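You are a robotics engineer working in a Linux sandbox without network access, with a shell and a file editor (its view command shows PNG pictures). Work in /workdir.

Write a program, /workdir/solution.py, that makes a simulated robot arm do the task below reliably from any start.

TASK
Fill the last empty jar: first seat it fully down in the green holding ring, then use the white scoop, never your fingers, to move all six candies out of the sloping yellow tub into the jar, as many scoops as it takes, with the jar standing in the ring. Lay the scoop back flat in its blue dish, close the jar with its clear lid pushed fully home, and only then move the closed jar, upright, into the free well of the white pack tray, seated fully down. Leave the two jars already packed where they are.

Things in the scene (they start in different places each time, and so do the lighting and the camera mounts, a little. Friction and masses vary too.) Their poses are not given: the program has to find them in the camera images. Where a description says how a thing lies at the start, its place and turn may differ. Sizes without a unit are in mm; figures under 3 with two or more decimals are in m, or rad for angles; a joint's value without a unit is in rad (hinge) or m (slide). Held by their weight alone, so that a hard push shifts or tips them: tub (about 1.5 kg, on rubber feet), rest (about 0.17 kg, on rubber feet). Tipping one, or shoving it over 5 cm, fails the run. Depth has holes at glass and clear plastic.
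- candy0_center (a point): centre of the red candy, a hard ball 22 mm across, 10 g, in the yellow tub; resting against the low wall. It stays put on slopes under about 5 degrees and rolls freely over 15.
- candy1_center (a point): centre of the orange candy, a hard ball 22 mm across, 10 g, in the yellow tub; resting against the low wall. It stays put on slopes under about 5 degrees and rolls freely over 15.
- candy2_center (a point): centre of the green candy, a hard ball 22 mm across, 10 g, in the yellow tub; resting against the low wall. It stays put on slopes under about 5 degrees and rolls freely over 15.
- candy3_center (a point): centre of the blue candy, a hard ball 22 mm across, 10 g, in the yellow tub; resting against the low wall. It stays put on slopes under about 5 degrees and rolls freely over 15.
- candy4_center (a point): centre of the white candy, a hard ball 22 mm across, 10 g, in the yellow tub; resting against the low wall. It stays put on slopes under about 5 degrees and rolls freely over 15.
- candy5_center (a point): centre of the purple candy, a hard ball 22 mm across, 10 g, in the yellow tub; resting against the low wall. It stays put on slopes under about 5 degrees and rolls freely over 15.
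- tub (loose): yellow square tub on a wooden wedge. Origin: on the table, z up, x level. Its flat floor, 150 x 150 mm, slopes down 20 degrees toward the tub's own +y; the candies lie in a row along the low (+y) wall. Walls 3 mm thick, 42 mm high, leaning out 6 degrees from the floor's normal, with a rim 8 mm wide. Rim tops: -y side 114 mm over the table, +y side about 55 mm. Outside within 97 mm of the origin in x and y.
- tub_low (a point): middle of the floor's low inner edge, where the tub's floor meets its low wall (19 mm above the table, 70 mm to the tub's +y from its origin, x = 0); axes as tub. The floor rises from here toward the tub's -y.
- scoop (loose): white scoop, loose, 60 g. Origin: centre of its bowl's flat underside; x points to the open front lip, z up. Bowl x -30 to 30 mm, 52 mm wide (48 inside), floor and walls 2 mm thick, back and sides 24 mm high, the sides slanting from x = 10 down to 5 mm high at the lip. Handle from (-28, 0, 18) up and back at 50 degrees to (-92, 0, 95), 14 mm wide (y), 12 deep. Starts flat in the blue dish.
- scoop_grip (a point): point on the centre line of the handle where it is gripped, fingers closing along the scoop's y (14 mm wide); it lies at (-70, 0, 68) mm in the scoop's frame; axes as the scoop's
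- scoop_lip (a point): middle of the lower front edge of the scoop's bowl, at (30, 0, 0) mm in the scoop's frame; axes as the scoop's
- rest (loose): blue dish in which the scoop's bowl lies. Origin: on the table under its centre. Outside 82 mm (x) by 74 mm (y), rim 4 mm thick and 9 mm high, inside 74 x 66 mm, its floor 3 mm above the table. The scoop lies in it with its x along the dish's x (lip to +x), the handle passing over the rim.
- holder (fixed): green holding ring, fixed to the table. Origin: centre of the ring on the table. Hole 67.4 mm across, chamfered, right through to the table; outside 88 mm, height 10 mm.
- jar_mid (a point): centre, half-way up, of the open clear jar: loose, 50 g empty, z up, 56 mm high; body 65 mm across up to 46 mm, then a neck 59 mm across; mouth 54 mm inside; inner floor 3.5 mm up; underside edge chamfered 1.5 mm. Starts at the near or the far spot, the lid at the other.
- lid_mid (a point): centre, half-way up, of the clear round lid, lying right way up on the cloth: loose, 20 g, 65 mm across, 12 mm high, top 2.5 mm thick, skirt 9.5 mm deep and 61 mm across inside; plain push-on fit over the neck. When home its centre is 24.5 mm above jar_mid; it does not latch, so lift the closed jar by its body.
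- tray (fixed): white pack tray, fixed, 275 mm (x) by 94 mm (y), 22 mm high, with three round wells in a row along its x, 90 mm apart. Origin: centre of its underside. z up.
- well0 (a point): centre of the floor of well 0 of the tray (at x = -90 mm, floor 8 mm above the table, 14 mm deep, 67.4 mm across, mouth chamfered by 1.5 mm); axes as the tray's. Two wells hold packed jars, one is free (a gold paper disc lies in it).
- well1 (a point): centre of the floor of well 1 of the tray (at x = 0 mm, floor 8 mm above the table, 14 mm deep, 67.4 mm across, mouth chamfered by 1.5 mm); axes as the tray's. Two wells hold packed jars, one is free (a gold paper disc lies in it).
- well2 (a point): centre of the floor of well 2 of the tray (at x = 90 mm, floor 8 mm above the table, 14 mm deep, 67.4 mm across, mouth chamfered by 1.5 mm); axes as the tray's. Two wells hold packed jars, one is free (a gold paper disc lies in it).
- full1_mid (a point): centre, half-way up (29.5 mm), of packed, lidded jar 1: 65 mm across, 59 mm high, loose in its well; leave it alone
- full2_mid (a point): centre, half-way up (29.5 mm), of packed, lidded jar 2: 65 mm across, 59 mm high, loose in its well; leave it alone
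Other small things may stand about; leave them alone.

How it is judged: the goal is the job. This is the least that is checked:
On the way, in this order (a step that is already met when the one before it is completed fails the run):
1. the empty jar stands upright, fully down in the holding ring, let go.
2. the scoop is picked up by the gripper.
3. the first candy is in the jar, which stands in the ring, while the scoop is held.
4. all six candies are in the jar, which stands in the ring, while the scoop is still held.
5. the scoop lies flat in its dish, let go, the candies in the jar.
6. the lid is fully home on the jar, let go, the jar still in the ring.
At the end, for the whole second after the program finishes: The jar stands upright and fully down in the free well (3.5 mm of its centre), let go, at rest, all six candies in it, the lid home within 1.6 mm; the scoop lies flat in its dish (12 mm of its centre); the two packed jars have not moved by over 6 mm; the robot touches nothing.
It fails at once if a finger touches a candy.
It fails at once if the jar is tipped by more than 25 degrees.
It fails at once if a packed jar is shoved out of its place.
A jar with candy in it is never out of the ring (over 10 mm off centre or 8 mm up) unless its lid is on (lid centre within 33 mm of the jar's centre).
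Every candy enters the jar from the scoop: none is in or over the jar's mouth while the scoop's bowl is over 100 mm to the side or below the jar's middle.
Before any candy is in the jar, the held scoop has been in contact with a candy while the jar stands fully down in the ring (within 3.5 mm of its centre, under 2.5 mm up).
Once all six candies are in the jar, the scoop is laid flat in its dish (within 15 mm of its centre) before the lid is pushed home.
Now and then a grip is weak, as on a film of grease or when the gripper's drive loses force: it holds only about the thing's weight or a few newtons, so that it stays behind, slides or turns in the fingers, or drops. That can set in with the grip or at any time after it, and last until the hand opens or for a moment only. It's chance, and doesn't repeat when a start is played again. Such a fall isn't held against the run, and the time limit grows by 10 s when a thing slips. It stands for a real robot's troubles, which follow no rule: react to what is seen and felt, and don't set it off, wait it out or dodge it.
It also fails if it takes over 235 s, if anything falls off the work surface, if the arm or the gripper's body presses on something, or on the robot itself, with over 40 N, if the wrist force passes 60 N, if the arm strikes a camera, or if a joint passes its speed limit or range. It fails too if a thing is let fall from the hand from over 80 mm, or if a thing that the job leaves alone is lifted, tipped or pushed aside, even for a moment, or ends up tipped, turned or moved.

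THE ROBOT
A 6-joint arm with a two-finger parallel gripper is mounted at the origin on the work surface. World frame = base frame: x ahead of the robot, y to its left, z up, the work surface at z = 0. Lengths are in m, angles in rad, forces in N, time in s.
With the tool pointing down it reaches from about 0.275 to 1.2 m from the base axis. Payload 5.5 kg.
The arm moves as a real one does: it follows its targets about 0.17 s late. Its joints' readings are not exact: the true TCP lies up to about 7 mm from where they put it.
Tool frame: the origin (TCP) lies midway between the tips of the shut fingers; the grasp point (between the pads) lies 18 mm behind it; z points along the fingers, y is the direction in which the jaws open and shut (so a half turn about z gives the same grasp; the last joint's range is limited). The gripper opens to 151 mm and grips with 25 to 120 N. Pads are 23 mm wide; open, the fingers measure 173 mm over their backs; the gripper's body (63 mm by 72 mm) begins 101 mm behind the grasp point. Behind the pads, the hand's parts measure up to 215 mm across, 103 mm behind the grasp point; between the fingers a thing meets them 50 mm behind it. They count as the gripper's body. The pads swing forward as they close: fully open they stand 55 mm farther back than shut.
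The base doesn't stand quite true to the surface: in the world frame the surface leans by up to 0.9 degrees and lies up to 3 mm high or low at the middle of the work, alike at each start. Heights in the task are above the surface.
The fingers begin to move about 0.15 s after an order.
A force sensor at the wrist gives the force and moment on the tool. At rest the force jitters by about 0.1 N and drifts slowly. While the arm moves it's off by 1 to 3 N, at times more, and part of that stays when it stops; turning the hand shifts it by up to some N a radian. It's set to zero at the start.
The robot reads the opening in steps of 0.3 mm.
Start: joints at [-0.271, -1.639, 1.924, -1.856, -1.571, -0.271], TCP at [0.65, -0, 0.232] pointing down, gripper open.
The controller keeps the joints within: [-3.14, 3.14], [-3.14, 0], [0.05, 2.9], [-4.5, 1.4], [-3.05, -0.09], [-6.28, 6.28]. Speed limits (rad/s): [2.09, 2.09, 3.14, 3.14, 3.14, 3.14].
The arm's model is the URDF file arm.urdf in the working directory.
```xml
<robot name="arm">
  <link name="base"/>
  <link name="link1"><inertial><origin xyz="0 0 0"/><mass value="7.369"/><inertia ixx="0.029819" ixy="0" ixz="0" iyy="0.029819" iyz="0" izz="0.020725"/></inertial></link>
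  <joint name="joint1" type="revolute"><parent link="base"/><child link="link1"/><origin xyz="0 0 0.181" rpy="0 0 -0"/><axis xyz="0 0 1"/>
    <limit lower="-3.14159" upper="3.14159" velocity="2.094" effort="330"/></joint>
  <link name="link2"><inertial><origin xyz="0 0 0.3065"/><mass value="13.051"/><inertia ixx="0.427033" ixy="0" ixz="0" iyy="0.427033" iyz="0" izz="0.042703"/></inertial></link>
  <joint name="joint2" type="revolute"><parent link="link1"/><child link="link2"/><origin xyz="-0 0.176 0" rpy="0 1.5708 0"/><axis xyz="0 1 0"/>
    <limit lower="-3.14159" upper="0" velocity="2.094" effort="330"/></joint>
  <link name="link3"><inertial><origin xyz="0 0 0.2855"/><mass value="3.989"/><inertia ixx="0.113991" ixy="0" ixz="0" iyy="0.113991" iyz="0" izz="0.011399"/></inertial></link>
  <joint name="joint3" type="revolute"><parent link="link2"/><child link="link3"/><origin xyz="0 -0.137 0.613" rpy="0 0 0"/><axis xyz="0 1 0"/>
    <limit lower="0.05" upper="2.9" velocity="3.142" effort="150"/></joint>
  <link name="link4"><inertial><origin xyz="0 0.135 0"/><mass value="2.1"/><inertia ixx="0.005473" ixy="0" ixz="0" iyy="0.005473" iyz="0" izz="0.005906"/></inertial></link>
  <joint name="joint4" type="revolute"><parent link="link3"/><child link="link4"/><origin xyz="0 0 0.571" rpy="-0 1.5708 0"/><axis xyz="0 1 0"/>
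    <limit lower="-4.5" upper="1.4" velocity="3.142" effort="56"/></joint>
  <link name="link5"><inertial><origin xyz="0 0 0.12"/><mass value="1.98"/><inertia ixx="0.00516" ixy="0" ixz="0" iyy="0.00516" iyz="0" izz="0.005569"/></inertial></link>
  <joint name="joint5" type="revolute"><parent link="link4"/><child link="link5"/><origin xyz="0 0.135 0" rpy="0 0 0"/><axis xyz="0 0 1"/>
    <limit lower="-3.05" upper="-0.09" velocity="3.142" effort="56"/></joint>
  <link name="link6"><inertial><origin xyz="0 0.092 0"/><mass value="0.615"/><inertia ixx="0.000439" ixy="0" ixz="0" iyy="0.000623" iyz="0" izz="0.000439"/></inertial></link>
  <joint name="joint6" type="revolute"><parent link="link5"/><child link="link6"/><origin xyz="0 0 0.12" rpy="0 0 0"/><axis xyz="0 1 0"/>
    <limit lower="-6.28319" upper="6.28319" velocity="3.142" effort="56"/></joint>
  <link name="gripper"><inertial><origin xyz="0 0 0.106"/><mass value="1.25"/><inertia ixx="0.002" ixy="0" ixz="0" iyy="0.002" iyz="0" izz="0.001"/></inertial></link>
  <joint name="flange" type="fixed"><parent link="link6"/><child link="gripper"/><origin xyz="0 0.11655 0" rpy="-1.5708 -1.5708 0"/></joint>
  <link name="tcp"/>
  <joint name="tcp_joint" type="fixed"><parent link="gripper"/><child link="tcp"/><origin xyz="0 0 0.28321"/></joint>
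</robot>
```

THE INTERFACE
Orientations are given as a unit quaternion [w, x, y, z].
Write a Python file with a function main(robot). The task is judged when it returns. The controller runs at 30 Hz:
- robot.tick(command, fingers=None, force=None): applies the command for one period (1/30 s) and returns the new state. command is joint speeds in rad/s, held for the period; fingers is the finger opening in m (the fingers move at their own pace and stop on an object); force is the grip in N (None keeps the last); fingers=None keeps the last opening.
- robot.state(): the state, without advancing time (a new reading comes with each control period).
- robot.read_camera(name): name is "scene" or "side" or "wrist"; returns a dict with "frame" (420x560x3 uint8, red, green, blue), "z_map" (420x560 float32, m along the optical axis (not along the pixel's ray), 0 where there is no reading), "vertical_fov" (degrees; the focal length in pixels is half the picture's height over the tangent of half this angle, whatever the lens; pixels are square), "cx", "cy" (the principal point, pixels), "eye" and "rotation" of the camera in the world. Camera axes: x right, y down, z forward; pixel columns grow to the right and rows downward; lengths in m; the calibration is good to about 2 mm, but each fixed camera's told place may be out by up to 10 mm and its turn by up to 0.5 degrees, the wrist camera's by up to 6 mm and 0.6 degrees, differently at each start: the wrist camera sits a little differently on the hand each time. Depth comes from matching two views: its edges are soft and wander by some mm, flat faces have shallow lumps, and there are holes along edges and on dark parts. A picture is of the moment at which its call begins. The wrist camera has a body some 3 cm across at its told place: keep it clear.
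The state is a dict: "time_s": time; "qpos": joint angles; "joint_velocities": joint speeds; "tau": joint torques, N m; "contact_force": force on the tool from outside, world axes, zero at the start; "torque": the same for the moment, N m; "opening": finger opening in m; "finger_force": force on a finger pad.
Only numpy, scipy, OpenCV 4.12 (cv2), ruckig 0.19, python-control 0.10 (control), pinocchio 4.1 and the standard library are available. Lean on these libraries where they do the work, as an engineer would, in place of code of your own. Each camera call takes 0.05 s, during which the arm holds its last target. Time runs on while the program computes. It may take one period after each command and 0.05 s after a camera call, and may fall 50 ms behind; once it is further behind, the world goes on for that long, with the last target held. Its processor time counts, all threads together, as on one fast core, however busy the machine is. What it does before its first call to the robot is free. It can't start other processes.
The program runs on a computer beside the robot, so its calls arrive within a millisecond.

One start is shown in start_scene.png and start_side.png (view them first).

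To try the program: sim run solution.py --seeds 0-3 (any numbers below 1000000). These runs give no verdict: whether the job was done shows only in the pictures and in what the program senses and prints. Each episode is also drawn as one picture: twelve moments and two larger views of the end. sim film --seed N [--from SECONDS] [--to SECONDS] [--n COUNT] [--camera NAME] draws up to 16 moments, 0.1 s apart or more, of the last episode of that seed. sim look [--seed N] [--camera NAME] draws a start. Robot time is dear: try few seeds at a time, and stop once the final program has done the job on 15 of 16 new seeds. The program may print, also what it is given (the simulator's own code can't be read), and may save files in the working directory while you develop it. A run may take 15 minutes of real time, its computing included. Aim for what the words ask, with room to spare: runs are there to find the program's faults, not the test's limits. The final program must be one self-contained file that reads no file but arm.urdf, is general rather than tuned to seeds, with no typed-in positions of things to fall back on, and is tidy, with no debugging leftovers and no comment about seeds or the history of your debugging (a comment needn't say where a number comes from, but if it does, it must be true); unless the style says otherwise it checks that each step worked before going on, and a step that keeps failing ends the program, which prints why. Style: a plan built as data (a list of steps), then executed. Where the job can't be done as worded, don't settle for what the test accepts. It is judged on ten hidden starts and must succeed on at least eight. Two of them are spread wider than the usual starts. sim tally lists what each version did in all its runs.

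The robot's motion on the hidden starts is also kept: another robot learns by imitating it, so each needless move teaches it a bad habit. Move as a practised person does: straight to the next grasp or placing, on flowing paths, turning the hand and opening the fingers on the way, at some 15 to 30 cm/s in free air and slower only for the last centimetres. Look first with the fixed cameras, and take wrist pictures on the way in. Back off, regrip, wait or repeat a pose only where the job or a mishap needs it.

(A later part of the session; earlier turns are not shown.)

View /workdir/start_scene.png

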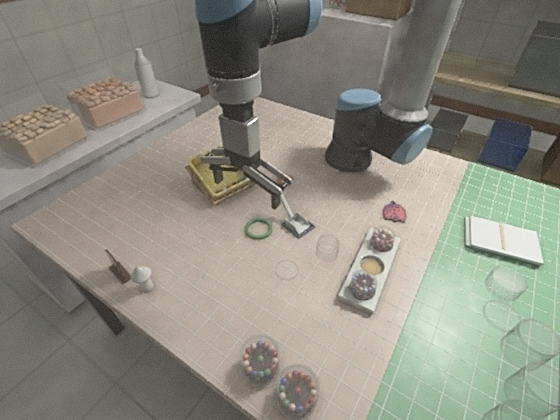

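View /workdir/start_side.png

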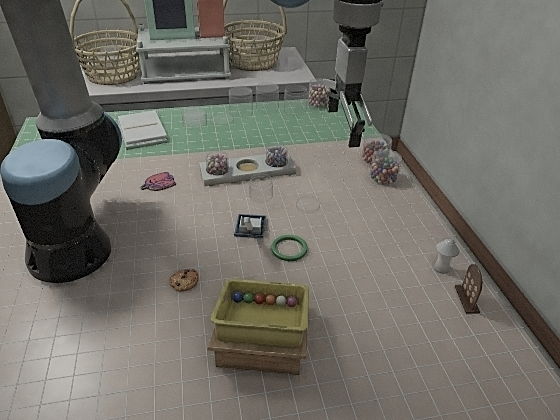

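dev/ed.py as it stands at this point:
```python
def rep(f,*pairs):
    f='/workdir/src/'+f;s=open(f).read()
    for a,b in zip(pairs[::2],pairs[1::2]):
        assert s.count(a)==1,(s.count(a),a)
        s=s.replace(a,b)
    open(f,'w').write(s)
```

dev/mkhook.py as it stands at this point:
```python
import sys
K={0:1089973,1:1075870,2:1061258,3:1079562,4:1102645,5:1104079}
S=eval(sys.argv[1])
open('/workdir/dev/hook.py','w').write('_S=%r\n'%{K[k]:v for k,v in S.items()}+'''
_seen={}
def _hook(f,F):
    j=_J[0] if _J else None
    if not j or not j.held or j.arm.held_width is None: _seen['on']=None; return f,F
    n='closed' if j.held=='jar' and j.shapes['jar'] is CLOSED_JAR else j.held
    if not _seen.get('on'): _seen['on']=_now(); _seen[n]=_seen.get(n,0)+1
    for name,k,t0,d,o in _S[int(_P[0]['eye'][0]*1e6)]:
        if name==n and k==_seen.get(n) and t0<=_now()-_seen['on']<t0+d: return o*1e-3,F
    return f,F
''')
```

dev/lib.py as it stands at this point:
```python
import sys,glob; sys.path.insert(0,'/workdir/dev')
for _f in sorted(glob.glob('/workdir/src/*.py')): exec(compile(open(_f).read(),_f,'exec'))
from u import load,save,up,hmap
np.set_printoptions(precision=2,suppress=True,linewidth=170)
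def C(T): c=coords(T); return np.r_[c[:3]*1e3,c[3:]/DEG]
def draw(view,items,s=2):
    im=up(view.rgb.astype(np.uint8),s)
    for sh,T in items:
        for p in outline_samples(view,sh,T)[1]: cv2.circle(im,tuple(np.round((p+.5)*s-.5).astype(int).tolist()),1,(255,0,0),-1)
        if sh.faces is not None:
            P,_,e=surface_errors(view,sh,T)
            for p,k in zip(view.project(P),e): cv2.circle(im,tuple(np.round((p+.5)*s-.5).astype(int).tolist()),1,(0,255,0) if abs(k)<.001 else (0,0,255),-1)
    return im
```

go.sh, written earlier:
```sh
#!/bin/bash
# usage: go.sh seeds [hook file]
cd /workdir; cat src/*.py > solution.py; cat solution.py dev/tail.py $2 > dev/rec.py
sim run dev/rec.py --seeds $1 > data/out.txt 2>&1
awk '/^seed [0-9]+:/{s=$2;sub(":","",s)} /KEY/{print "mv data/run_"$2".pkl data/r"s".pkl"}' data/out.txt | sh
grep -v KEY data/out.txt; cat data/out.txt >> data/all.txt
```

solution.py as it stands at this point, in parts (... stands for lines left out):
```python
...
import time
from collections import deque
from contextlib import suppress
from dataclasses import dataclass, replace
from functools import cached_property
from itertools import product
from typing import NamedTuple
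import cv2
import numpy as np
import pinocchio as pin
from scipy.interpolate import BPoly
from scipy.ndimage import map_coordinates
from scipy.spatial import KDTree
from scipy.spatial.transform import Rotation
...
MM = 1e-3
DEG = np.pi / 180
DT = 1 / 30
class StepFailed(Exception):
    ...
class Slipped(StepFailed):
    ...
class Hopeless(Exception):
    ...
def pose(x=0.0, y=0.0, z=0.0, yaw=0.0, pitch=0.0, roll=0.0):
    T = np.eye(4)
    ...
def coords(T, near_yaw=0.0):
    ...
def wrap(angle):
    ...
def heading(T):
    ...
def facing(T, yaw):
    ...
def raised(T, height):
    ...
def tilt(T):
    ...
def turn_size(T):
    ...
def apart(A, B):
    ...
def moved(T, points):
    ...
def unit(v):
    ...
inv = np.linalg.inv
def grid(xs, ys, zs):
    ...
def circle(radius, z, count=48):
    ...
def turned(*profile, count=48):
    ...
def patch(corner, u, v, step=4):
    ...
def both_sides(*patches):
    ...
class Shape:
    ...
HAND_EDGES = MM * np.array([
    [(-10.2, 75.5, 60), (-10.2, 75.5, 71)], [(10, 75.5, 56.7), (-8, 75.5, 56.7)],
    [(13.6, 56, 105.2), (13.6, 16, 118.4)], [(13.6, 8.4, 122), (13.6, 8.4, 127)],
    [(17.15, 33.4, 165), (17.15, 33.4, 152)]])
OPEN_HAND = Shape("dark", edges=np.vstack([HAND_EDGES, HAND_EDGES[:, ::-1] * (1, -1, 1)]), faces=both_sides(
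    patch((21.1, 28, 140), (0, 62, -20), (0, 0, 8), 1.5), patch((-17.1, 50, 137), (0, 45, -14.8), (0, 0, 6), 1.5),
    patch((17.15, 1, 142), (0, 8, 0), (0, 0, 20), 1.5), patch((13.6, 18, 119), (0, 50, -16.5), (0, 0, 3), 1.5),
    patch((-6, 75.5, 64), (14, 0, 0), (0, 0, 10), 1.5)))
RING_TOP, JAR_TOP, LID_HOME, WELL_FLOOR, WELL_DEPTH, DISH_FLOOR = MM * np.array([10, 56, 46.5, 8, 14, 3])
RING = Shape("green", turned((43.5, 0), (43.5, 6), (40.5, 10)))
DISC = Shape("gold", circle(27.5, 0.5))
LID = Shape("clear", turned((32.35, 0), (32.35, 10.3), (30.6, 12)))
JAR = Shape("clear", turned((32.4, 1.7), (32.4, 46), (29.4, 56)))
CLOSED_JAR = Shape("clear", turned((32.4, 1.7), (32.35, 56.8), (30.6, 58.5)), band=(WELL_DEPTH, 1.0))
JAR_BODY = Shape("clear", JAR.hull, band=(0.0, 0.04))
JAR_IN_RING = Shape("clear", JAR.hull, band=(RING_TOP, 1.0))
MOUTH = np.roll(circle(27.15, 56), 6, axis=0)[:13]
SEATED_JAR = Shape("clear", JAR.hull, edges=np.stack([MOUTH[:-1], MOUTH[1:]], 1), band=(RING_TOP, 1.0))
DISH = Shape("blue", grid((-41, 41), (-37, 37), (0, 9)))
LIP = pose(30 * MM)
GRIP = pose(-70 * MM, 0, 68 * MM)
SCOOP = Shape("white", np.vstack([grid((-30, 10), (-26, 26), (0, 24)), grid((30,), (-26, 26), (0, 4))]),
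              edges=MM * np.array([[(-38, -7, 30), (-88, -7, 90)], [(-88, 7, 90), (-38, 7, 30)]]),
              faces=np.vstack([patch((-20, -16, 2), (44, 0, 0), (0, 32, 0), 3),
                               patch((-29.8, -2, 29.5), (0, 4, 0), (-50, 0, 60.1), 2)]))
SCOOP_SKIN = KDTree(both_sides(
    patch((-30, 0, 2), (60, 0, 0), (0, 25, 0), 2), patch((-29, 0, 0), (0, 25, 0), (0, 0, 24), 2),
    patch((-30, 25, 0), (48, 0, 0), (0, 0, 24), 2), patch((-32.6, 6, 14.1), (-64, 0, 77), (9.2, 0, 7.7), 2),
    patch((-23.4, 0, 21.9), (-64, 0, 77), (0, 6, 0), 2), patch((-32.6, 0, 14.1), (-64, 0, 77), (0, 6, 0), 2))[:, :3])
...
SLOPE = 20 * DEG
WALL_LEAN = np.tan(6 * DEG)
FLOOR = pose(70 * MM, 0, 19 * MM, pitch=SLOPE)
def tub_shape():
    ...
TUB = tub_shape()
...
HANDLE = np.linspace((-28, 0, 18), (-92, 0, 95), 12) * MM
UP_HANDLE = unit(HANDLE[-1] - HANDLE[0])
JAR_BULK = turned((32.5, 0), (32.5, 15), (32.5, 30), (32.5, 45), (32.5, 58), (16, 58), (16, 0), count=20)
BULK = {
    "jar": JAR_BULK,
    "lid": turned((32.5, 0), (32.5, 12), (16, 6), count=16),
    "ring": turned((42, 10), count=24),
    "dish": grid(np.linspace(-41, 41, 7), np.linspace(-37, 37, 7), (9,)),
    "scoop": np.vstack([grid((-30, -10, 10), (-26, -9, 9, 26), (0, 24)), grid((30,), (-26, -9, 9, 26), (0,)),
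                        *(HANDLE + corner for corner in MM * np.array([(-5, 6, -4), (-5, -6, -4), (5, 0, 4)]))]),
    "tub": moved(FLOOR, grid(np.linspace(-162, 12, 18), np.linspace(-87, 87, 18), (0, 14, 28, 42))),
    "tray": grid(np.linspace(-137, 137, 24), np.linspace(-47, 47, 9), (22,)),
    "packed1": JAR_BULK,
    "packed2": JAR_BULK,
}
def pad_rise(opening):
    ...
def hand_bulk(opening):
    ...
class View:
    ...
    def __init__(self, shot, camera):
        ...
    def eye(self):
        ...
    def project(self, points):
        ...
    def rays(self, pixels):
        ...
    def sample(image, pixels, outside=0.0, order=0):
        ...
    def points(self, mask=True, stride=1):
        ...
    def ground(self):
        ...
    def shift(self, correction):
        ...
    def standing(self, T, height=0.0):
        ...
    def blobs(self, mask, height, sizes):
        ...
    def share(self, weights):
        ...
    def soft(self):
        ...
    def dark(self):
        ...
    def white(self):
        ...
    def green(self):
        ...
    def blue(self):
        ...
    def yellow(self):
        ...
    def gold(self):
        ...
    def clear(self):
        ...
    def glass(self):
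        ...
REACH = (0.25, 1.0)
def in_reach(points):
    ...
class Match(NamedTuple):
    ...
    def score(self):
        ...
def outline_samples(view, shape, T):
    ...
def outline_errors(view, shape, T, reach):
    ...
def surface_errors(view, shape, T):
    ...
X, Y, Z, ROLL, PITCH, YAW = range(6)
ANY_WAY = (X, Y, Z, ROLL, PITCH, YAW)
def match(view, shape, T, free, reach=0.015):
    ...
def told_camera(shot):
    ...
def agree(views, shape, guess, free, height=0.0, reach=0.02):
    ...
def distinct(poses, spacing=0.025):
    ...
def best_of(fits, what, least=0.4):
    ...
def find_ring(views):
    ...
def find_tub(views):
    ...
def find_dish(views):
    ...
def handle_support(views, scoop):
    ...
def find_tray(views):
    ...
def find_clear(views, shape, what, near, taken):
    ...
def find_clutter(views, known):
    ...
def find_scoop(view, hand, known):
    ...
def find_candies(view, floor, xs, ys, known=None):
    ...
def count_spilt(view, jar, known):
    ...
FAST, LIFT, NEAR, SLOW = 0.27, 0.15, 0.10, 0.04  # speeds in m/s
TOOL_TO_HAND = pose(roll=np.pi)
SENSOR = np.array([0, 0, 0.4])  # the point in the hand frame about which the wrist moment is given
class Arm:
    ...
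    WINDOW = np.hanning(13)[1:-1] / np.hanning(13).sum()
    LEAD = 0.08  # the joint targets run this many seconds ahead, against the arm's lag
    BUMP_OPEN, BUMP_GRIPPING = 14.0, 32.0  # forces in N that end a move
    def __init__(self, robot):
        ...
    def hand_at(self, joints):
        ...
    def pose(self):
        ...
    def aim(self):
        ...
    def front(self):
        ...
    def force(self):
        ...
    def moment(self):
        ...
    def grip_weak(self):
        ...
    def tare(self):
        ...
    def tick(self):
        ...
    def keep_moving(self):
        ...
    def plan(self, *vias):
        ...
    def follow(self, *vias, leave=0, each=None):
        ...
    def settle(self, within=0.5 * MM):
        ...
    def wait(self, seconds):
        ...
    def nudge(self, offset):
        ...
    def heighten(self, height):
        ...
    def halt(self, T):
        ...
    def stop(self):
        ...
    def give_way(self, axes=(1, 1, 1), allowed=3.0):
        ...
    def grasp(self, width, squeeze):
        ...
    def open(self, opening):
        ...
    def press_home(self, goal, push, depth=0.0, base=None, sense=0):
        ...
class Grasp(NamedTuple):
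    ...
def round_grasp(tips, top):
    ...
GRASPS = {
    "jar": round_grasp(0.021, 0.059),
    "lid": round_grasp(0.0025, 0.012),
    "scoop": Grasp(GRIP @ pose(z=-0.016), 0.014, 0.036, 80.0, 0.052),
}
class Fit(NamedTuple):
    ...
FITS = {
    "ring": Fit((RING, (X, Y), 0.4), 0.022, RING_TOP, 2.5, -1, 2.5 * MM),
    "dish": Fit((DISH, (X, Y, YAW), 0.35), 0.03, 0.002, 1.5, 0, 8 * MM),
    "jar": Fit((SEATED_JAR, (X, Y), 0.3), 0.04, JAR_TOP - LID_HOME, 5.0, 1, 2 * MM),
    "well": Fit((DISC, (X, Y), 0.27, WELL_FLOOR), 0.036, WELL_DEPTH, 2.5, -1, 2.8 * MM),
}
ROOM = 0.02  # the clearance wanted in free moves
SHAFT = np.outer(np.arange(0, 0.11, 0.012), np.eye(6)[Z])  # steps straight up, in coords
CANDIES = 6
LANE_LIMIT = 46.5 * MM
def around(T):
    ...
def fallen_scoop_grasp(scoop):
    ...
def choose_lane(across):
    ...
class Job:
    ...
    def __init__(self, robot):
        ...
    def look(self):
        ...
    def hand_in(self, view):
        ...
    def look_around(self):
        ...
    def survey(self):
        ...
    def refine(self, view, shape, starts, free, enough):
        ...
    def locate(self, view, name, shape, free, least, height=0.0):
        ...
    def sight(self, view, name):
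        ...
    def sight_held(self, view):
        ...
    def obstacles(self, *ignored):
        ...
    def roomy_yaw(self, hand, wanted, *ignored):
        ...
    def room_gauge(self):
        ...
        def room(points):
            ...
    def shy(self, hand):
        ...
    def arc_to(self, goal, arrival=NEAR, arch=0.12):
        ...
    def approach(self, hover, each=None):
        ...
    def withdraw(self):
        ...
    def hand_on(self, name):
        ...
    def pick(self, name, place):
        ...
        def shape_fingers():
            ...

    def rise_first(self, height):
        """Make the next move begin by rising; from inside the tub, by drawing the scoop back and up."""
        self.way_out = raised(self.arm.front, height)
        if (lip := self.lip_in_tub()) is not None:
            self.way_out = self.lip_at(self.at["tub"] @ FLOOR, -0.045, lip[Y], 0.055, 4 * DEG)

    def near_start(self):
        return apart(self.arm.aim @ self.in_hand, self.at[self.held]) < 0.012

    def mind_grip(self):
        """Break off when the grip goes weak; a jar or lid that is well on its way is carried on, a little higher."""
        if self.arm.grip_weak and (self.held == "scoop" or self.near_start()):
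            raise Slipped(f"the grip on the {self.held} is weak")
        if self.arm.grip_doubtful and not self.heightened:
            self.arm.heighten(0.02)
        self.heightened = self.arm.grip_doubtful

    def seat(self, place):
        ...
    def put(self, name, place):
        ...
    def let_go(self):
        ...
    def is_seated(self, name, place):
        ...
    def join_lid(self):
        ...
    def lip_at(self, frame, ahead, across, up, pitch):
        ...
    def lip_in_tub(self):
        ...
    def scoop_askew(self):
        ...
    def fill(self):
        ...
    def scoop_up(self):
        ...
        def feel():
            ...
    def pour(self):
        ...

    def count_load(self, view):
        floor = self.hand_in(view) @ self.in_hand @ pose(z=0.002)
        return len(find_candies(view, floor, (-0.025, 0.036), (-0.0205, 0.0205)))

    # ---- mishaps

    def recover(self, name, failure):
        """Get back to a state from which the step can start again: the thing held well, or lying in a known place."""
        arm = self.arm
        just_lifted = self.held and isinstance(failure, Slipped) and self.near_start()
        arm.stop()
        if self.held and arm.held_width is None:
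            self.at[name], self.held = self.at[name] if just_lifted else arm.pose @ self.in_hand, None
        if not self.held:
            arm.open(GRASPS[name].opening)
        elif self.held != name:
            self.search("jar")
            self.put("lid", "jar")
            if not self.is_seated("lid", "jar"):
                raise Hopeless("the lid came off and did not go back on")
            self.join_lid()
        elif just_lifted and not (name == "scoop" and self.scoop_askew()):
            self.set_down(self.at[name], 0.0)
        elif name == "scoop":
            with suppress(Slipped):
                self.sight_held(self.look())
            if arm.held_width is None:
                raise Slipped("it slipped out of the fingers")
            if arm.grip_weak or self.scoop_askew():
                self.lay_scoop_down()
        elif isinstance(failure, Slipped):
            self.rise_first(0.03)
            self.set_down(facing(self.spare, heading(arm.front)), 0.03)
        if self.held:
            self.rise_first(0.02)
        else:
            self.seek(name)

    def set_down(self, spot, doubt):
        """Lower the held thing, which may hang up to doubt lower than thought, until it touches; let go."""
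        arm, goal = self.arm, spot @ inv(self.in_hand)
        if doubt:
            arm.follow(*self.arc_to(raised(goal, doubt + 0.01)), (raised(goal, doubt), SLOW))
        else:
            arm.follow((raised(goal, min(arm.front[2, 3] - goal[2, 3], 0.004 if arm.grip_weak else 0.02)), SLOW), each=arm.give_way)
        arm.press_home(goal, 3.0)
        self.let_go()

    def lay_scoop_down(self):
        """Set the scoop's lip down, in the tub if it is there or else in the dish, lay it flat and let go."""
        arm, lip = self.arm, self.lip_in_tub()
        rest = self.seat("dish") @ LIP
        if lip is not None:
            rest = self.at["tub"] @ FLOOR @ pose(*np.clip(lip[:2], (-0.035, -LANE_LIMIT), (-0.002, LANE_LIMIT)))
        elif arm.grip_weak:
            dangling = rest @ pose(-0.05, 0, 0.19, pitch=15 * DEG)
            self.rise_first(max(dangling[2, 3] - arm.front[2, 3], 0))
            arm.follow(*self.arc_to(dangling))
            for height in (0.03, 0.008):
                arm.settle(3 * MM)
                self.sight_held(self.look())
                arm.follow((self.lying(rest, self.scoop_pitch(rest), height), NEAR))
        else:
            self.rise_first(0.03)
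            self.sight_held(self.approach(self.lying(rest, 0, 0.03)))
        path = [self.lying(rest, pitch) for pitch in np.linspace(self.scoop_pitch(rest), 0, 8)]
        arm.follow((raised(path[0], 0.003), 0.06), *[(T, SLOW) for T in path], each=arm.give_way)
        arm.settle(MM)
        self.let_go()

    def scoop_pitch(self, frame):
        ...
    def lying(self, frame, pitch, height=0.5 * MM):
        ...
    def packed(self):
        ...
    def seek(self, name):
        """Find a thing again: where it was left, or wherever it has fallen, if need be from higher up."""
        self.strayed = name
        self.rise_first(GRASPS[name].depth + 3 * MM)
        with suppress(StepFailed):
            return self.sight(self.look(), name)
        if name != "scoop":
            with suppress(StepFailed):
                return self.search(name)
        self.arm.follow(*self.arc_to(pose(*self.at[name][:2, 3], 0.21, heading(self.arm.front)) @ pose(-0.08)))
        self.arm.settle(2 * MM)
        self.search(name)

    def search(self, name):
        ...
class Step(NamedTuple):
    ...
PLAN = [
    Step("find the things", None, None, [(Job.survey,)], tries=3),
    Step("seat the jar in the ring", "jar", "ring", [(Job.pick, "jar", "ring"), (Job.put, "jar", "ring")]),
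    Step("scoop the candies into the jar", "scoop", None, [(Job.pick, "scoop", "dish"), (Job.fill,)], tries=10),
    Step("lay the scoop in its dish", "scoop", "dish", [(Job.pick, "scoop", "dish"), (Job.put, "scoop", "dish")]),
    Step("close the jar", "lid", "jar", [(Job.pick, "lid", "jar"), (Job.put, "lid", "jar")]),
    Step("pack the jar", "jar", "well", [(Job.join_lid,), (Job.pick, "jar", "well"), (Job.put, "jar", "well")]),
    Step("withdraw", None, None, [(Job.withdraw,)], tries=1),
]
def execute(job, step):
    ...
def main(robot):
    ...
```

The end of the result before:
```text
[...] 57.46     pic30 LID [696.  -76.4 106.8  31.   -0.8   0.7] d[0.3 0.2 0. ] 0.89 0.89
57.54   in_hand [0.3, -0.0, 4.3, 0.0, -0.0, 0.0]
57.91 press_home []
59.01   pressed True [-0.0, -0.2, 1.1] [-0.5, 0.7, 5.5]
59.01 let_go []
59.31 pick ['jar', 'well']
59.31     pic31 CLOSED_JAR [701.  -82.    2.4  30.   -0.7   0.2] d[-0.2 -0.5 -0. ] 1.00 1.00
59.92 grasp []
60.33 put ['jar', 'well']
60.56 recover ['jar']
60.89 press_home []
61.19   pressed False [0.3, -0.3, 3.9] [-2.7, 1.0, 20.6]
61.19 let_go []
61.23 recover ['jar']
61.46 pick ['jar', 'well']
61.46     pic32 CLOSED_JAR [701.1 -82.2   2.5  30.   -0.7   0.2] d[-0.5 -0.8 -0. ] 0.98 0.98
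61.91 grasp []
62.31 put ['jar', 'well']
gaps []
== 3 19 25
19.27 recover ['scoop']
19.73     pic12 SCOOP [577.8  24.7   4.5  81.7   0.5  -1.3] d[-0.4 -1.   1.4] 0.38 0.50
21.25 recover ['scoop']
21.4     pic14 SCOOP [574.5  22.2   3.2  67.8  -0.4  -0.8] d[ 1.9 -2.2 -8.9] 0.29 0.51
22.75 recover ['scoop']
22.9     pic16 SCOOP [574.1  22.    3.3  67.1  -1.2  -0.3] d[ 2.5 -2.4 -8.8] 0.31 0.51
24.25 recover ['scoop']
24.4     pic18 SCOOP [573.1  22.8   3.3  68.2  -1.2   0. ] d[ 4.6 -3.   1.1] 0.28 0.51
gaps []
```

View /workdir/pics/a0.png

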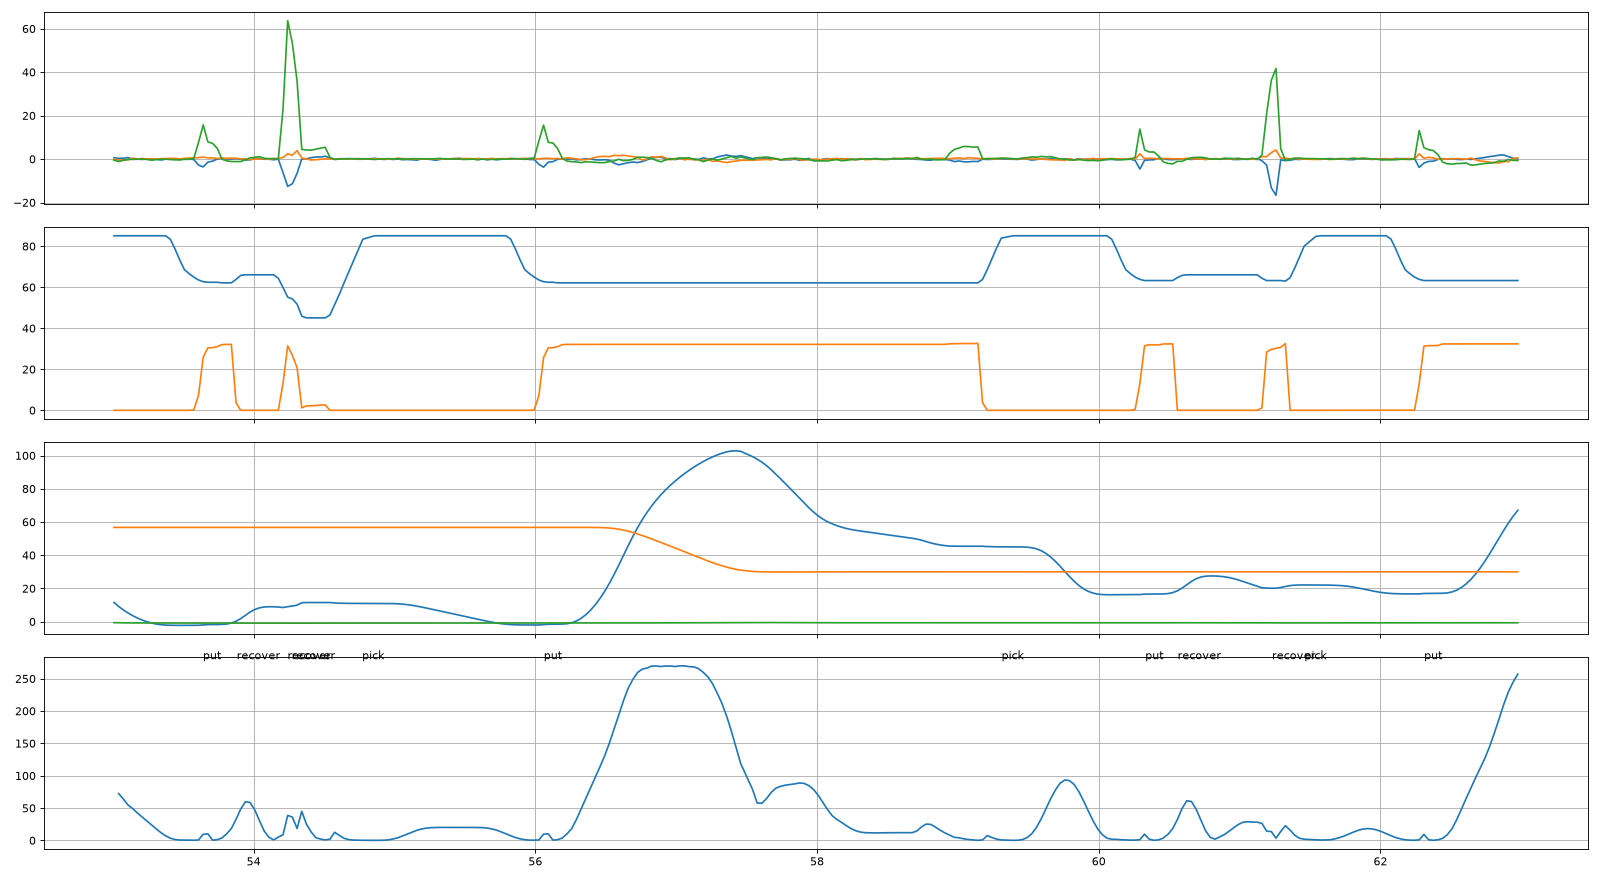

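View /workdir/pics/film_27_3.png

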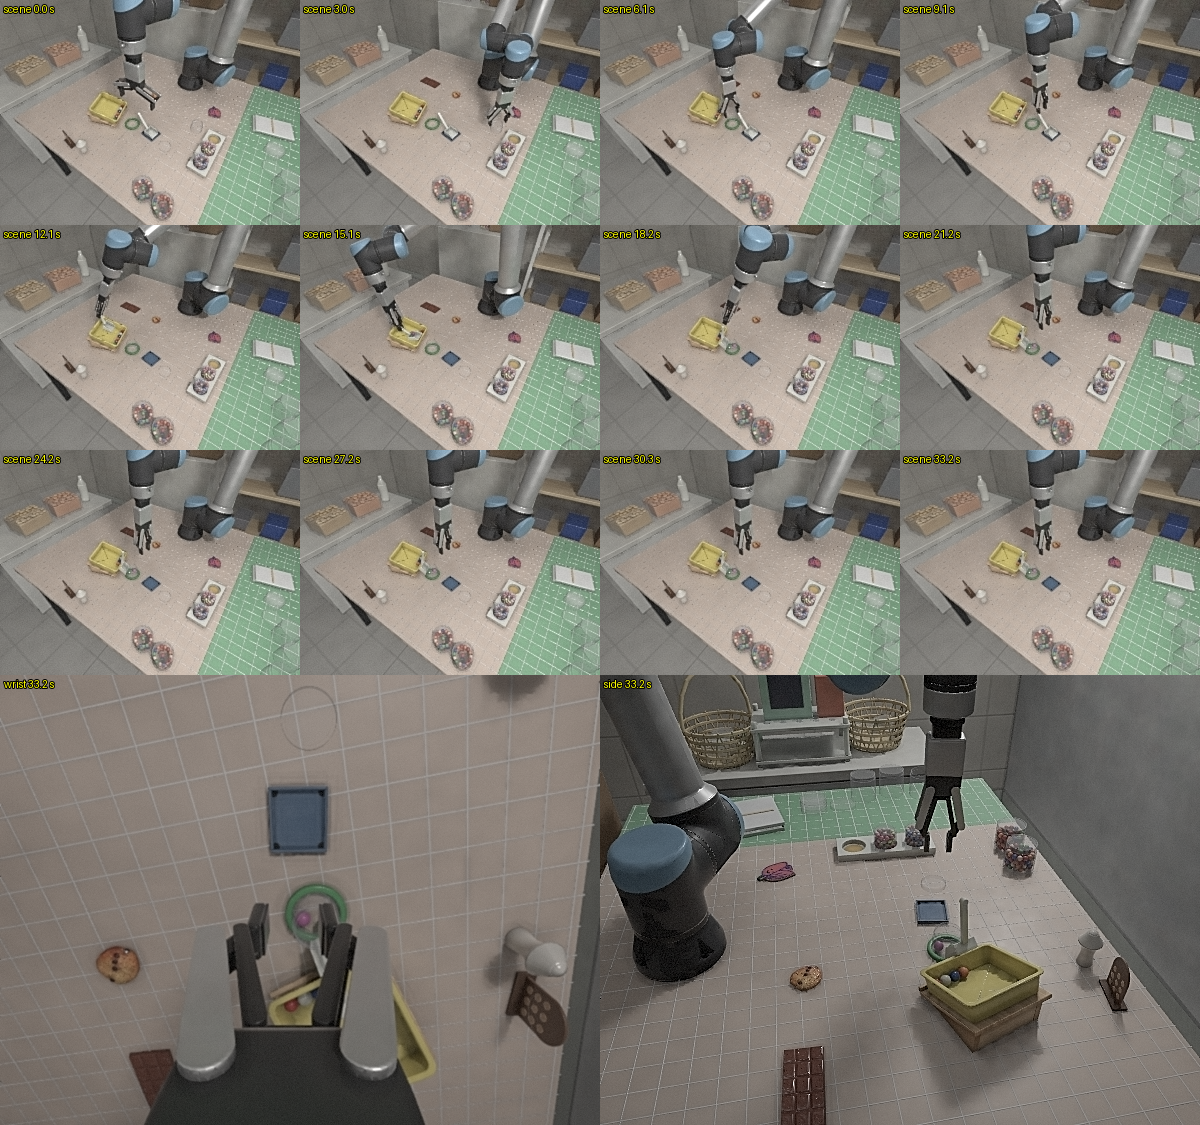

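```bash
cd /workdir/dev; python3 - <<'E'
from ed import rep
s=open('/workdir/src/f_job.py').read()
a=s.index('    def recover(');b=s.index('    def lay_scoop_down(')
s=s[:a]+'''    def recover(self, name, failure):
        """Get to where the step can start again: the thing held well, or lying in a known place."""
        arm = self.arm
        if self.held and isinstance(failure, Slipped) and self.barely_lifted():
            self.held = None
        elif self.held and arm.held_width is None:
            self.at[self.held], self.held = arm.pose @ self.in_hand, None
        if not self.held:
            arm.fingers, arm.held_width = GRASPS[name].opening, None
        arm.stop()
        if not self.held:
            arm.open(GRASPS[name].opening)
        elif self.held != name:
            self.refit_lid()
        elif name == "scoop":
            with suppress(Slipped):
                self.sight_held(self.look())
            if arm.held_width is None:
                raise Slipped("it slipped out of the fingers")
            if arm.grip_weak or self.scoop_askew():
                self.lay_scoop_down()
        elif isinstance(failure, Slipped):
            self.set_aside()
        if self.held:
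            self.rise_first(0.02)
        else:
            self.seek(name)

    def refit_lid(self):
        """Put back a lid that stayed in the fingers when the jar slid away under it."""
        self.search("jar")
        self.put("lid", "jar")
        if not self.is_seated("lid", "jar"):
            raise Hopeless("the lid came off and did not go back on")
        self.join_lid()

    def set_aside(self):
        """Put a jar or lid that may hang lower than thought down on the free spot, by feel."""
        goal = facing(self.spare, heading(self.arm.front)) @ inv(self.in_hand)
        self.rise_first(0.03)
        self.arm.follow(*self.arc_to(raised(goal, 0.045)), (raised(goal, 0.035), SLOW))
        self.arm.press_home(raised(goal, 2 * MM), 3.0)
        self.let_go()

'''+s[b:]
open('/workdir/src/f_job.py','w').write(s)
rep('f_job.py','''    def near_start(self):
        return apart(self.arm.aim @ self.in_hand, self.at[self.held]) < 0.012''','''    def barely_lifted(self):
        return np.linalg.norm((self.arm.aim @ self.in_hand - self.at[self.held])[:3, 3]) < 0.012''',"self.near_start()","self.barely_lifted()",
'''            dangling = rest @ pose(-0.05, 0, 0.19, pitch=15 * DEG)
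            self.rise_first(max(dangling[2, 3] - arm.front[2, 3], 0))
            arm.follow(*self.arc_to(dangling))
            for height in (0.03, 0.008):''','''            if apart(arm.front @ self.in_hand @ LIP, rest) > 0.05:
                dangling = rest @ pose(-0.05, 0, 0.18, pitch=15 * DEG)
                self.rise_first(max(dangling[2, 3] - arm.front[2, 3], 0))
                arm.follow(*self.arc_to(dangling))
            for height in (0.025, 0.008):''',
'''        self.arm.follow(*self.arc_to(pose(*self.at[name][:2, 3], 0.21, heading(self.arm.front)) @ pose(-0.08)))
        self.arm.settle(2 * MM)
        self.search(name)
''','''        above = pose(*self.at[name][:2, 3], 0.21, heading(self.arm.front))
        for back in (0.08, 0.2):
            self.arm.follow(*self.arc_to(above @ pose(-back)))
            self.arm.settle(2 * MM)
            with suppress(StepFailed):
                return self.search(name)
        raise Hopeless(f"the {name} has fallen over or out of sight")
''')
E
cd ..; cat src/*.py > solution.py; python3 -m pyflakes solution.py;  python3 dev/mkhook.py "{4:[('jar',1,.05,.3,66),('scoop',1,.05,99,14.3),('scoop',2,.3,99,13.95),('lid',1,.05,.3,66),('closed',1,.05,.6,66),('closed',2,2.2,.3,66)], 3:[('scoop',1,5.5,1.6,14.0)]}"
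time dev/go.sh 3,4 dev/hook.py; python3 dev/sum.py 3 4 2>&1 | cut -c1-250; time dev/go.sh 10-13; python3 dev/sum.py 10 11 12 13 2>&1 | cut -c1-250
```

View /workdir/pics/c.png

```text
seed 3: ran (53.81 s, 0.76 s of it while the program computed)
  peaks (forces smoothed over 0.04 s; joint_speed as a share of its limit): {'wrist_N': 8.47, 'joint_speed': 0.57}
  printed:
    seat the jar in the ring: the grip on the jar is weak
    scoop the candies into the jar: the grip on the scoop is weak
    scoop the candies into the jar: the scoop sits askew in the fingers
    The jar is filled, closed and packed.
seed 4: ran (74.59 s, 0.59 s of it while the program computed)
  peaks (forces smoothed over 0.04 s; joint_speed as a share of its limit): {'wrist_N': 30.5, 'joint_speed': 0.44}
  printed:
    seat the jar in the ring: the grip on the jar is weak
    scoop the candies into the jar: the grip on the scoop is weak
    scoop the candies into the jar: the grip on the scoop is weak
    close the jar: the grip on the lid is weak
    pack the jar: the grip on the jar is weak
    pack the jar: the jar does not go home
    pack the jar: the jar does not go home
    pack the jar: the jar does not go home
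    pack the jar: the jar does not go home
    pack the jar: the jar does not go home
    Stopped at 'pack the jar': no success in 6 tries; the last time, the jar does not go home
seed 3 drawn, picture: /workdir/pics/film_29_3.png
seed 4 drawn, picture: /workdir/pics/film_29_4.png
2 run
== seed 3 T 52.5 Fmax 19 at 3.9 weak [('t4.1', 'after 0.2', 'for 0.0', '12.2N'), ('t13.8', 'after 1.8', 'for 0.0', '7.9N'), ('t19.1', 'after 7.1', 'for 0.1', '0.2N')] gaps []
  press [(1.2, [-0.1, 0.1, 0.7]), (1.0, [-0.1, 0.1, -0.5]), (1.2, [0.1, -0.2, 0.5]), (1.4, [-0.1, -0.4, 0.2])]
  pitch [-0.0, 0.1, 5.8, 5.8, 5.8, 13.2, 13.2, 0.7, 0.6, 1.5, 1.4, 2.1, 0.0, 0.0] x [0.1, 0.1, 0.9]
   JAR:[100,100,99] JAR_BODY:[94,100] RING:[89] SCOOP:[92,88,85,89,81,87,89,22,23,37,22,18] TUB:[83,86,84,68] JAR_IN_RING:[100,100,99] DISH:[69] LID:[100,82] SEATED_JAR:[50] CLOSED_JAR:[100,100] DISC:[38]
== seed 4 T 73.3 Fmax 31 at 65.1 weak [('t56.8', 'after 2.5', 'for 0.1', '0.0N')] gaps [(13.0, 0.13)]
  press [(1.2, [-0.1, 0.1, 0.5]), (0.7, [0.0, 0.1, 0.4]), (1.2, [0.0, -0.2, 0.8]), (2.4, False, [1.9, -0.0, 15.5]), (2.5, False, [3.0, 0.6, 15.1]), (2.1, False, [2.8, -0.0, 17.2]), (2.1, False, [-0.6, -1.1, 16.0]), (2.1, False, [3.4, 0.2, 18.0])]
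  pitch [0.0, 16.8, 21.0, 57.4, 0.7, 0.6, 1.4, 1.1, 1.7, 1.6, 2.0, -0.0, 0.0, 0.0, 0.0, 0.0, 0.0] x [0.1, -22.0, 0.4, 0.3, 3.0, 1.4, -1.0, 0.2]
   JAR:[100,100,100] JAR_BODY:[100,99,84,89,96,91] RING:[91] SCOOP:[88,82,70,85,32,62,42,62,61,33,43,57] None:[25,27,22,22,50,9,8,19,24,28,25,24] TUB:[85,85,82] JAR_IN_RING:[88,73,85] DISH:[57] LID:[100,100,86] SEATED_JAR:[57] CLOSED_JAR:[99,100] DIS
seed 10: ran (46.77 s, 0.68 s of it while the program computed)
  peaks (forces smoothed over 0.04 s; joint_speed as a share of its limit): {'wrist_N': 7.6, 'joint_speed': 0.36}
  printed:
    The jar is filled, closed and packed.
seed 11: ran (46.51 s, 0.62 s of it while the program computed)
  peaks (forces smoothed over 0.04 s; joint_speed as a share of its limit): {'wrist_N': 7.85, 'joint_speed': 0.34}
  printed:
    The jar is filled, closed and packed.
seed 12: ran (46.61 s, 0.72 s of it while the program computed)
  peaks (forces smoothed over 0.04 s; joint_speed as a share of its limit): {'wrist_N': 7.85, 'joint_speed': 0.31}
  printed:
    The jar is filled, closed and packed.
seed 13: ran (44.85 s, 0.77 s of it while the program computed)
  peaks (forces smoothed over 0.04 s; joint_speed as a share of its limit): {'wrist_N': 8.39, 'joint_speed': 0.6}
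  printed:
    The jar is filled, closed and packed.
seed 10 drawn, picture: /workdir/pics/film_33_10.png
seed 11 drawn, picture: /workdir/pics/film_33_11.png
seed 12 drawn, picture: /workdir/pics/film_33_12.png
seed 13 drawn, picture: /workdir/pics/film_33_13.png
4 run
== seed 10 T 45.5 Fmax 17 at 3.4 weak [] gaps []
  press [(1.2, [-0.1, 0.0, 0.7]), (0.8, [-0.0, 0.1, -0.0]), (1.3, [-0.0, -0.2, 0.3]), (1.3, [-0.4, -0.1, 0.5])]
  pitch [0.0, 0.3, 0.3, 1.1, 0.9, 1.8, 1.8, 2.2, 0.0, 0.0] x [0.1, 0.3, 0.0]
   JAR:[100,100] JAR_BODY:[97,97] RING:[92] SCOOP:[87,81,78,87,77,88,77,85,84] TUB:[82,84,85] JAR_IN_RING:[100,100,100] DISH:[72] LID:[100,82] SEATED_JAR:[51] CLOSED_JAR:[100,100] DISC:[40]
== seed 11 T 45.2 Fmax 18 at 40.2 weak [] gaps []
  press [(1.2, [-0.1, 0.1, 0.6]), (0.8, [-0.0, 0.1, 0.3]), (1.3, [-0.0, -0.2, 0.3]), (1.3, [-0.4, -0.1, 0.5])]
  pitch [-0.0, 0.8, 0.7, 1.4, 1.3, 2.0, 2.0, 2.6, 0.0, -0.0] x [0.3, 0.4, 0.4]
   JAR:[100,100] JAR_BODY:[97,100] RING:[100] SCOOP:[81,81,74,80,75,80,77,78,73,44,44,36] TUB:[83,82,83] JAR_IN_RING:[100,99,100] DISH:[55] LID:[100,84] SEATED_JAR:[49] CLOSED_JAR:[100,83] DISC:[50]
== seed 12 T 45.3 Fmax 17 at 39.5 weak [] gaps []
  press [(1.2, [-0.1, 0.2, 0.6]), (0.8, [-0.0, 0.1, 0.1]), (1.2, [-0.2, -0.0, 0.5]), (1.3, [-0.6, -0.1, 0.4])]
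  pitch [0.0, 0.2, 0.0, 1.2, 1.0, 1.9, 1.7, 2.1, 0.0, 0.0] x [-0.0, 0.2, 0.1]
   JAR:[100,100] JAR_BODY:[99,100] RING:[85] SCOOP:[76,36,71,44,43,43,38,78,40,70,47,42] TUB:[83,84,82] JAR_IN_RING:[100,100,100] DISH:[78] LID:[100,86] SEATED_JAR:[52] CLOSED_JAR:[100,85] DISC:[44]
== seed 13 T 43.5 Fmax 17 at 39.1 weak [] gaps []
  press [(1.3, [-0.1, 0.0, 0.3]), (0.9, [-0.1, 0.1, -0.3]), (1.2, [-0.0, -0.2, 0.8]), (1.4, [-0.5, -0.1, 0.3])]
  pitch [0.0, 0.7, 0.5, 1.2, 1.1, 2.2, 2.1, 2.6, 0.0, -0.0] x [0.3, -0.1, -0.4]
   JAR:[100,100] JAR_BODY:[99,99] RING:[95] SCOOP:[86,88,78,88,80,88,81,89,80] TUB:[75,85,84] JAR_IN_RING:[100,100,100] DISH:[63] LID:[100,86] SEATED_JAR:[56] CLOSED_JAR:[100,100] DISC:[45]

real	3m6.341s
user	0m0.051s
sys	0m0.024s

real	2m12.082s
user	0m0.061s
sys	0m0.014s
```

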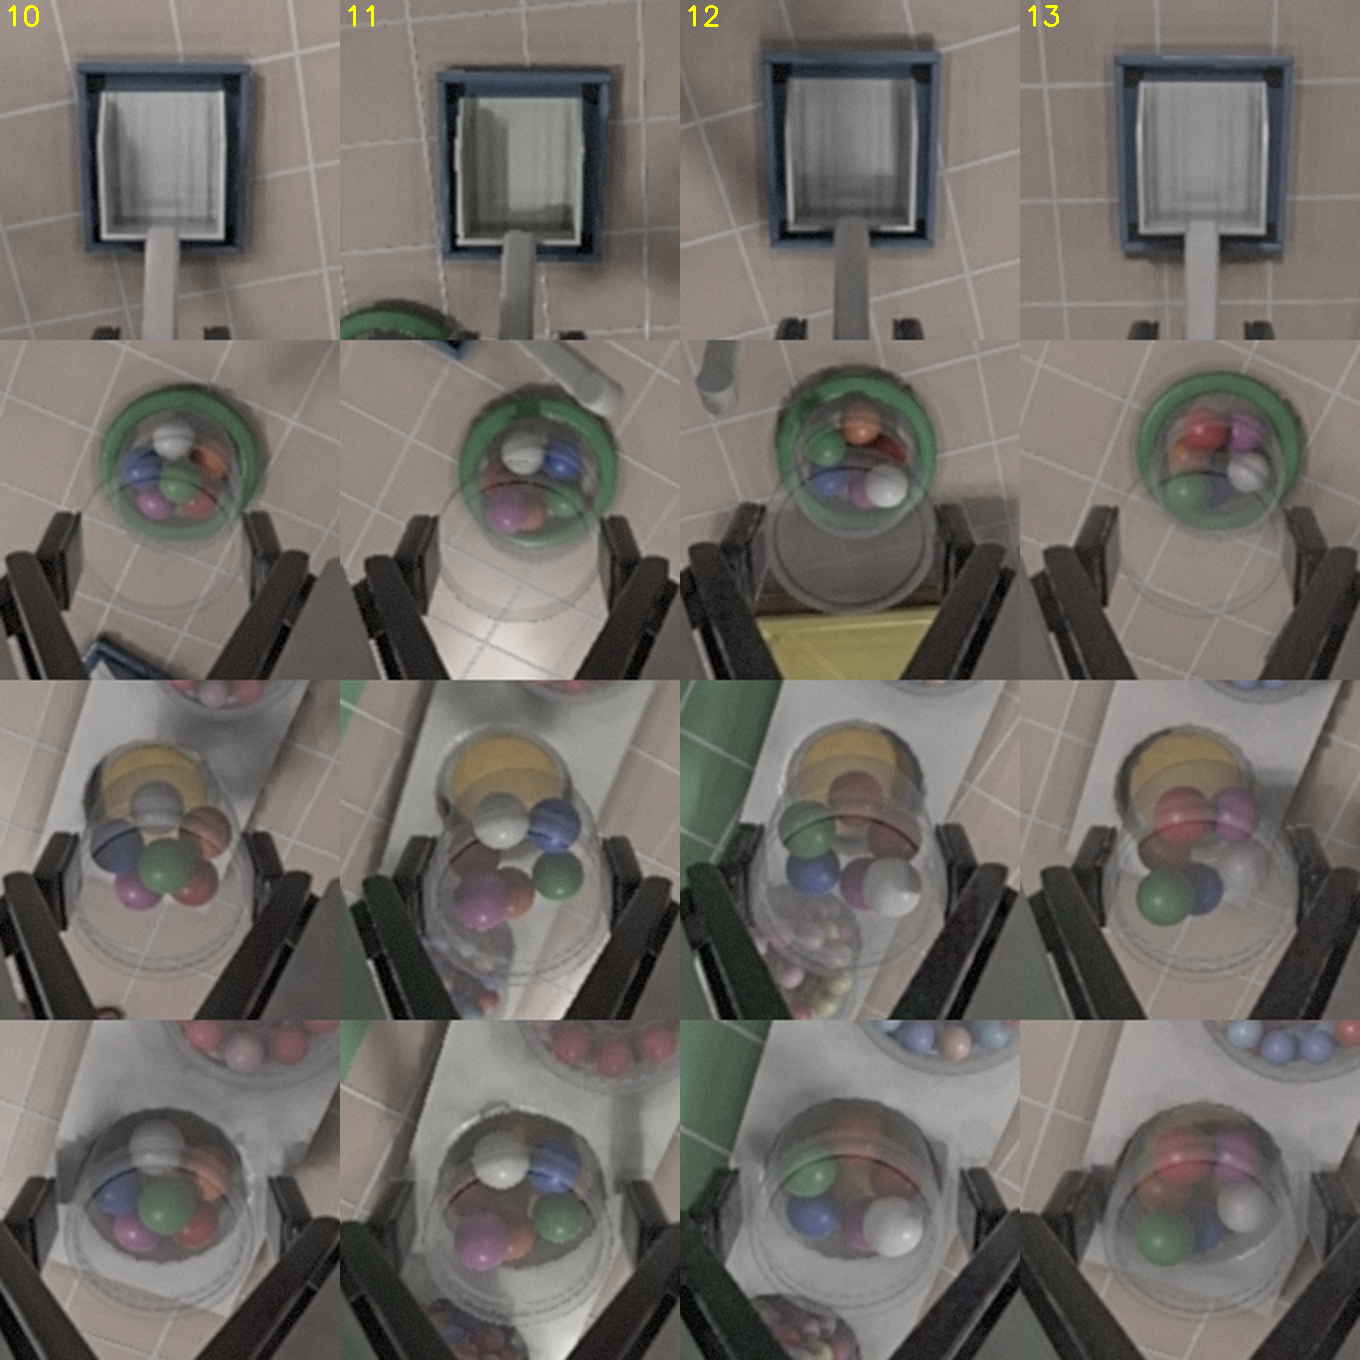

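```bash
cd /workdir; cat > dev/t9.py <<'E'
from lib import *
np.set_printoptions(precision=1)
FC=Shape('clear',CLOSED_JAR.hull)
rows={}
for s in (10,11,12,13,5,3,1):
    L,P,EV=load(f'data/r{s}.pkl')
    for p in P[3:]:
        n=[f[0] for f in p.get('fits',[])]
        for key,sh in ('RING',JAR),('SEATED_JAR',LID),('DISC',FC):
            if key in n:
                v=View(p,p['camera']);T=p['fits'][0][2];o=''
                for d in pose(),pose(z=.004),pose(z=.008),pose(z=.03)@pose(pitch=6*DEG)@pose(z=-.03) if sh is not LID else pose(pitch=10*DEG):
                    a=match(v,sh,T@d,(X,),.012);b=match(v,sh,a.pose,(X,Z,PITCH),.012);o+=' | %.2f>%.2f %s'%(a.score,b.score,C(inv(T)@b.pose)[[0,2,4]])
                rows.setdefault(key,[]).append(o)
for k,v in rows.items():print(k,*v,sep='\n')
E
python3 dev/t9.py 2>&1
```

```text
RING
 | 0.96>0.96 [-0.4 -1.9 -0.2] | 0.51>0.96 [-0.4 -1.9 -0.2] | 0.53>0.96 [-0.4 -1.9 -0.2] | 0.69>0.96 [-0.4 -1.9 -0.2]
 | 0.94>0.99 [-0.4 -2.  -0.9] | 0.53>0.99 [-0.4 -2.  -0.9] | 0.47>0.99 [-0.4 -2.  -0.9] | 0.69>0.99 [-0.4 -2.  -0.9]
 | 0.97>0.99 [-0.2 -1.2 -0.4] | 0.54>0.99 [-0.2 -1.2 -0.4] | 0.52>0.99 [-0.2 -1.2 -0.4] | 0.68>0.99 [-0.2 -1.2 -0.4]
 | 0.98>0.99 [-0.1 -1.3 -1.6] | 0.74>0.99 [-0.1 -1.3 -1.6] | 0.44>0.99 [-0.1 -1.3 -1.6] | 0.64>0.99 [-0.1 -1.3 -1.6]
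 | 0.94>0.97 [-0.4 -2.3 -0.5] | 0.50>0.97 [-0.4 -2.3 -0.5] | 0.47>0.97 [-0.4 -2.3 -0.5] | 0.66>0.97 [-0.4 -2.3 -0.5]
 | 0.94>0.97 [-0.2 -1.4 -1. ] | 0.69>0.97 [-0.2 -1.4 -1. ] | 0.48>0.97 [-0.2 -1.4 -1. ] | 0.64>0.97 [-0.2 -1.4 -1. ]
 | 0.97>0.99 [-0.1 -0.9 -1. ] | 0.79>0.99 [-0.1 -0.9 -0.9] | 0.42>0.99 [-0.1 -0.9 -0.9] | 0.64>0.99 [-0.1 -0.9 -1. ]
SEATED_JAR
 | 0.82>0.90 [-1.3 -2.8  2.4] | 0.61>0.90 [-1.3 -2.8  2.4] | 0.40>0.90 [-1.3 -2.7  2.4] | 0.58>0.90 [-1.3 -2.8  2.4]
 | 0.84>0.86 [-1.3 -2.7  3. ] | 0.59>0.86 [-1.3 -2.7  3. ] | 0.38>0.86 [-1.2 -2.6  2.7] | 0.65>0.86 [-1.3 -2.7  3. ]
 | 0.86>0.88 [-0.7 -1.5  2.1] | 0.77>0.88 [-0.6 -1.4  2.1] | 0.38>0.88 [-0.6 -1.4  2.1] | 0.76>0.88 [-0.7 -1.5  2.1]
 | 0.86>0.88 [-1.2 -2.4  4.9] | 0.71>0.88 [-1.2 -2.4  4.8] | 0.22>0.88 [-1.1 -2.4  4.8] | 0.78>0.88 [-1.2 -2.4  4.9]
 | 0.84>0.87 [-1.3 -2.9  3.4] | 0.59>0.87 [-1.3 -2.9  3.4] | 0.39>0.88 [-1.3 -2.9  3.4] | 0.68>0.89 [-2.4 -4.9 13.7]
 | 0.81>0.88 [-0.9 -2.1  3.8] | 0.72>0.89 [-0.9 -2.   3.7] | 0.39>0.88 [-0.9 -2.   3.7] | 0.77>0.88 [-1.  -2.2  4.1]
 | 0.84>0.88 [-0.9 -1.8  2.8] | 0.72>0.89 [-0.8 -1.8  2.7] | 0.36>0.88 [-0.8 -1.7  2.6] | 0.66>0.88 [-0.9 -1.8  2.8]
DISC
 | 0.99>0.98 [-0.3 -1.4 -0.3] | 0.61>0.98 [-0.3 -1.4 -0.3] | 0.50>0.98 [-0.3 -1.4 -0.3] | 0.66>0.98 [-0.3 -1.4 -0.3]
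 | 0.85>0.84 [ 0.  -0.9 -1.3] | 0.60>0.84 [ 0.  -0.9 -1.3] | 0.55>0.84 [ 0.  -0.9 -1.2] | 0.53>0.84 [ 0.  -0.9 -1.3]
 | 0.80>0.82 [ 0.1  0.3 -0.2] | 0.66>0.82 [ 0.1  0.3 -0.2] | 0.59>0.76 [ 0.3  0.8 -0.5] | 0.51>0.82 [ 0.1  0.3 -0.2]
 | 0.99>0.99 [-0.1  0.   0.2] | 0.73>0.99 [-0.1  0.   0.2] | 0.61>0.99 [-0.1  0.   0.2] | 0.69>0.99 [-0.1  0.   0.2]
 | 0.99>0.99 [-0.1 -0.8 -0.1] | 0.61>0.98 [-0.1 -0.8 -0.1] | 0.54>0.98 [-0.1 -0.8 -0.1] | 0.66>0.99 [-0.1 -0.8 -0.1]
 | 0.96>0.96 [ 0.2  0.4 -0.7] | 0.93>0.96 [ 0.2  0.4 -0.7] | 0.53>0.96 [ 0.2  0.4 -0.7] | 0.63>0.96 [ 0.2  0.4 -0.7]
 | 0.93>0.97 [ 0.6  1.3 -2.2] | 0.93>0.97 [ 0.6  1.3 -2.2] | 0.47>0.97 [ 0.6  1.3 -2.2] | 0.62>0.97 [ 0.6  1.3 -2.2]
```

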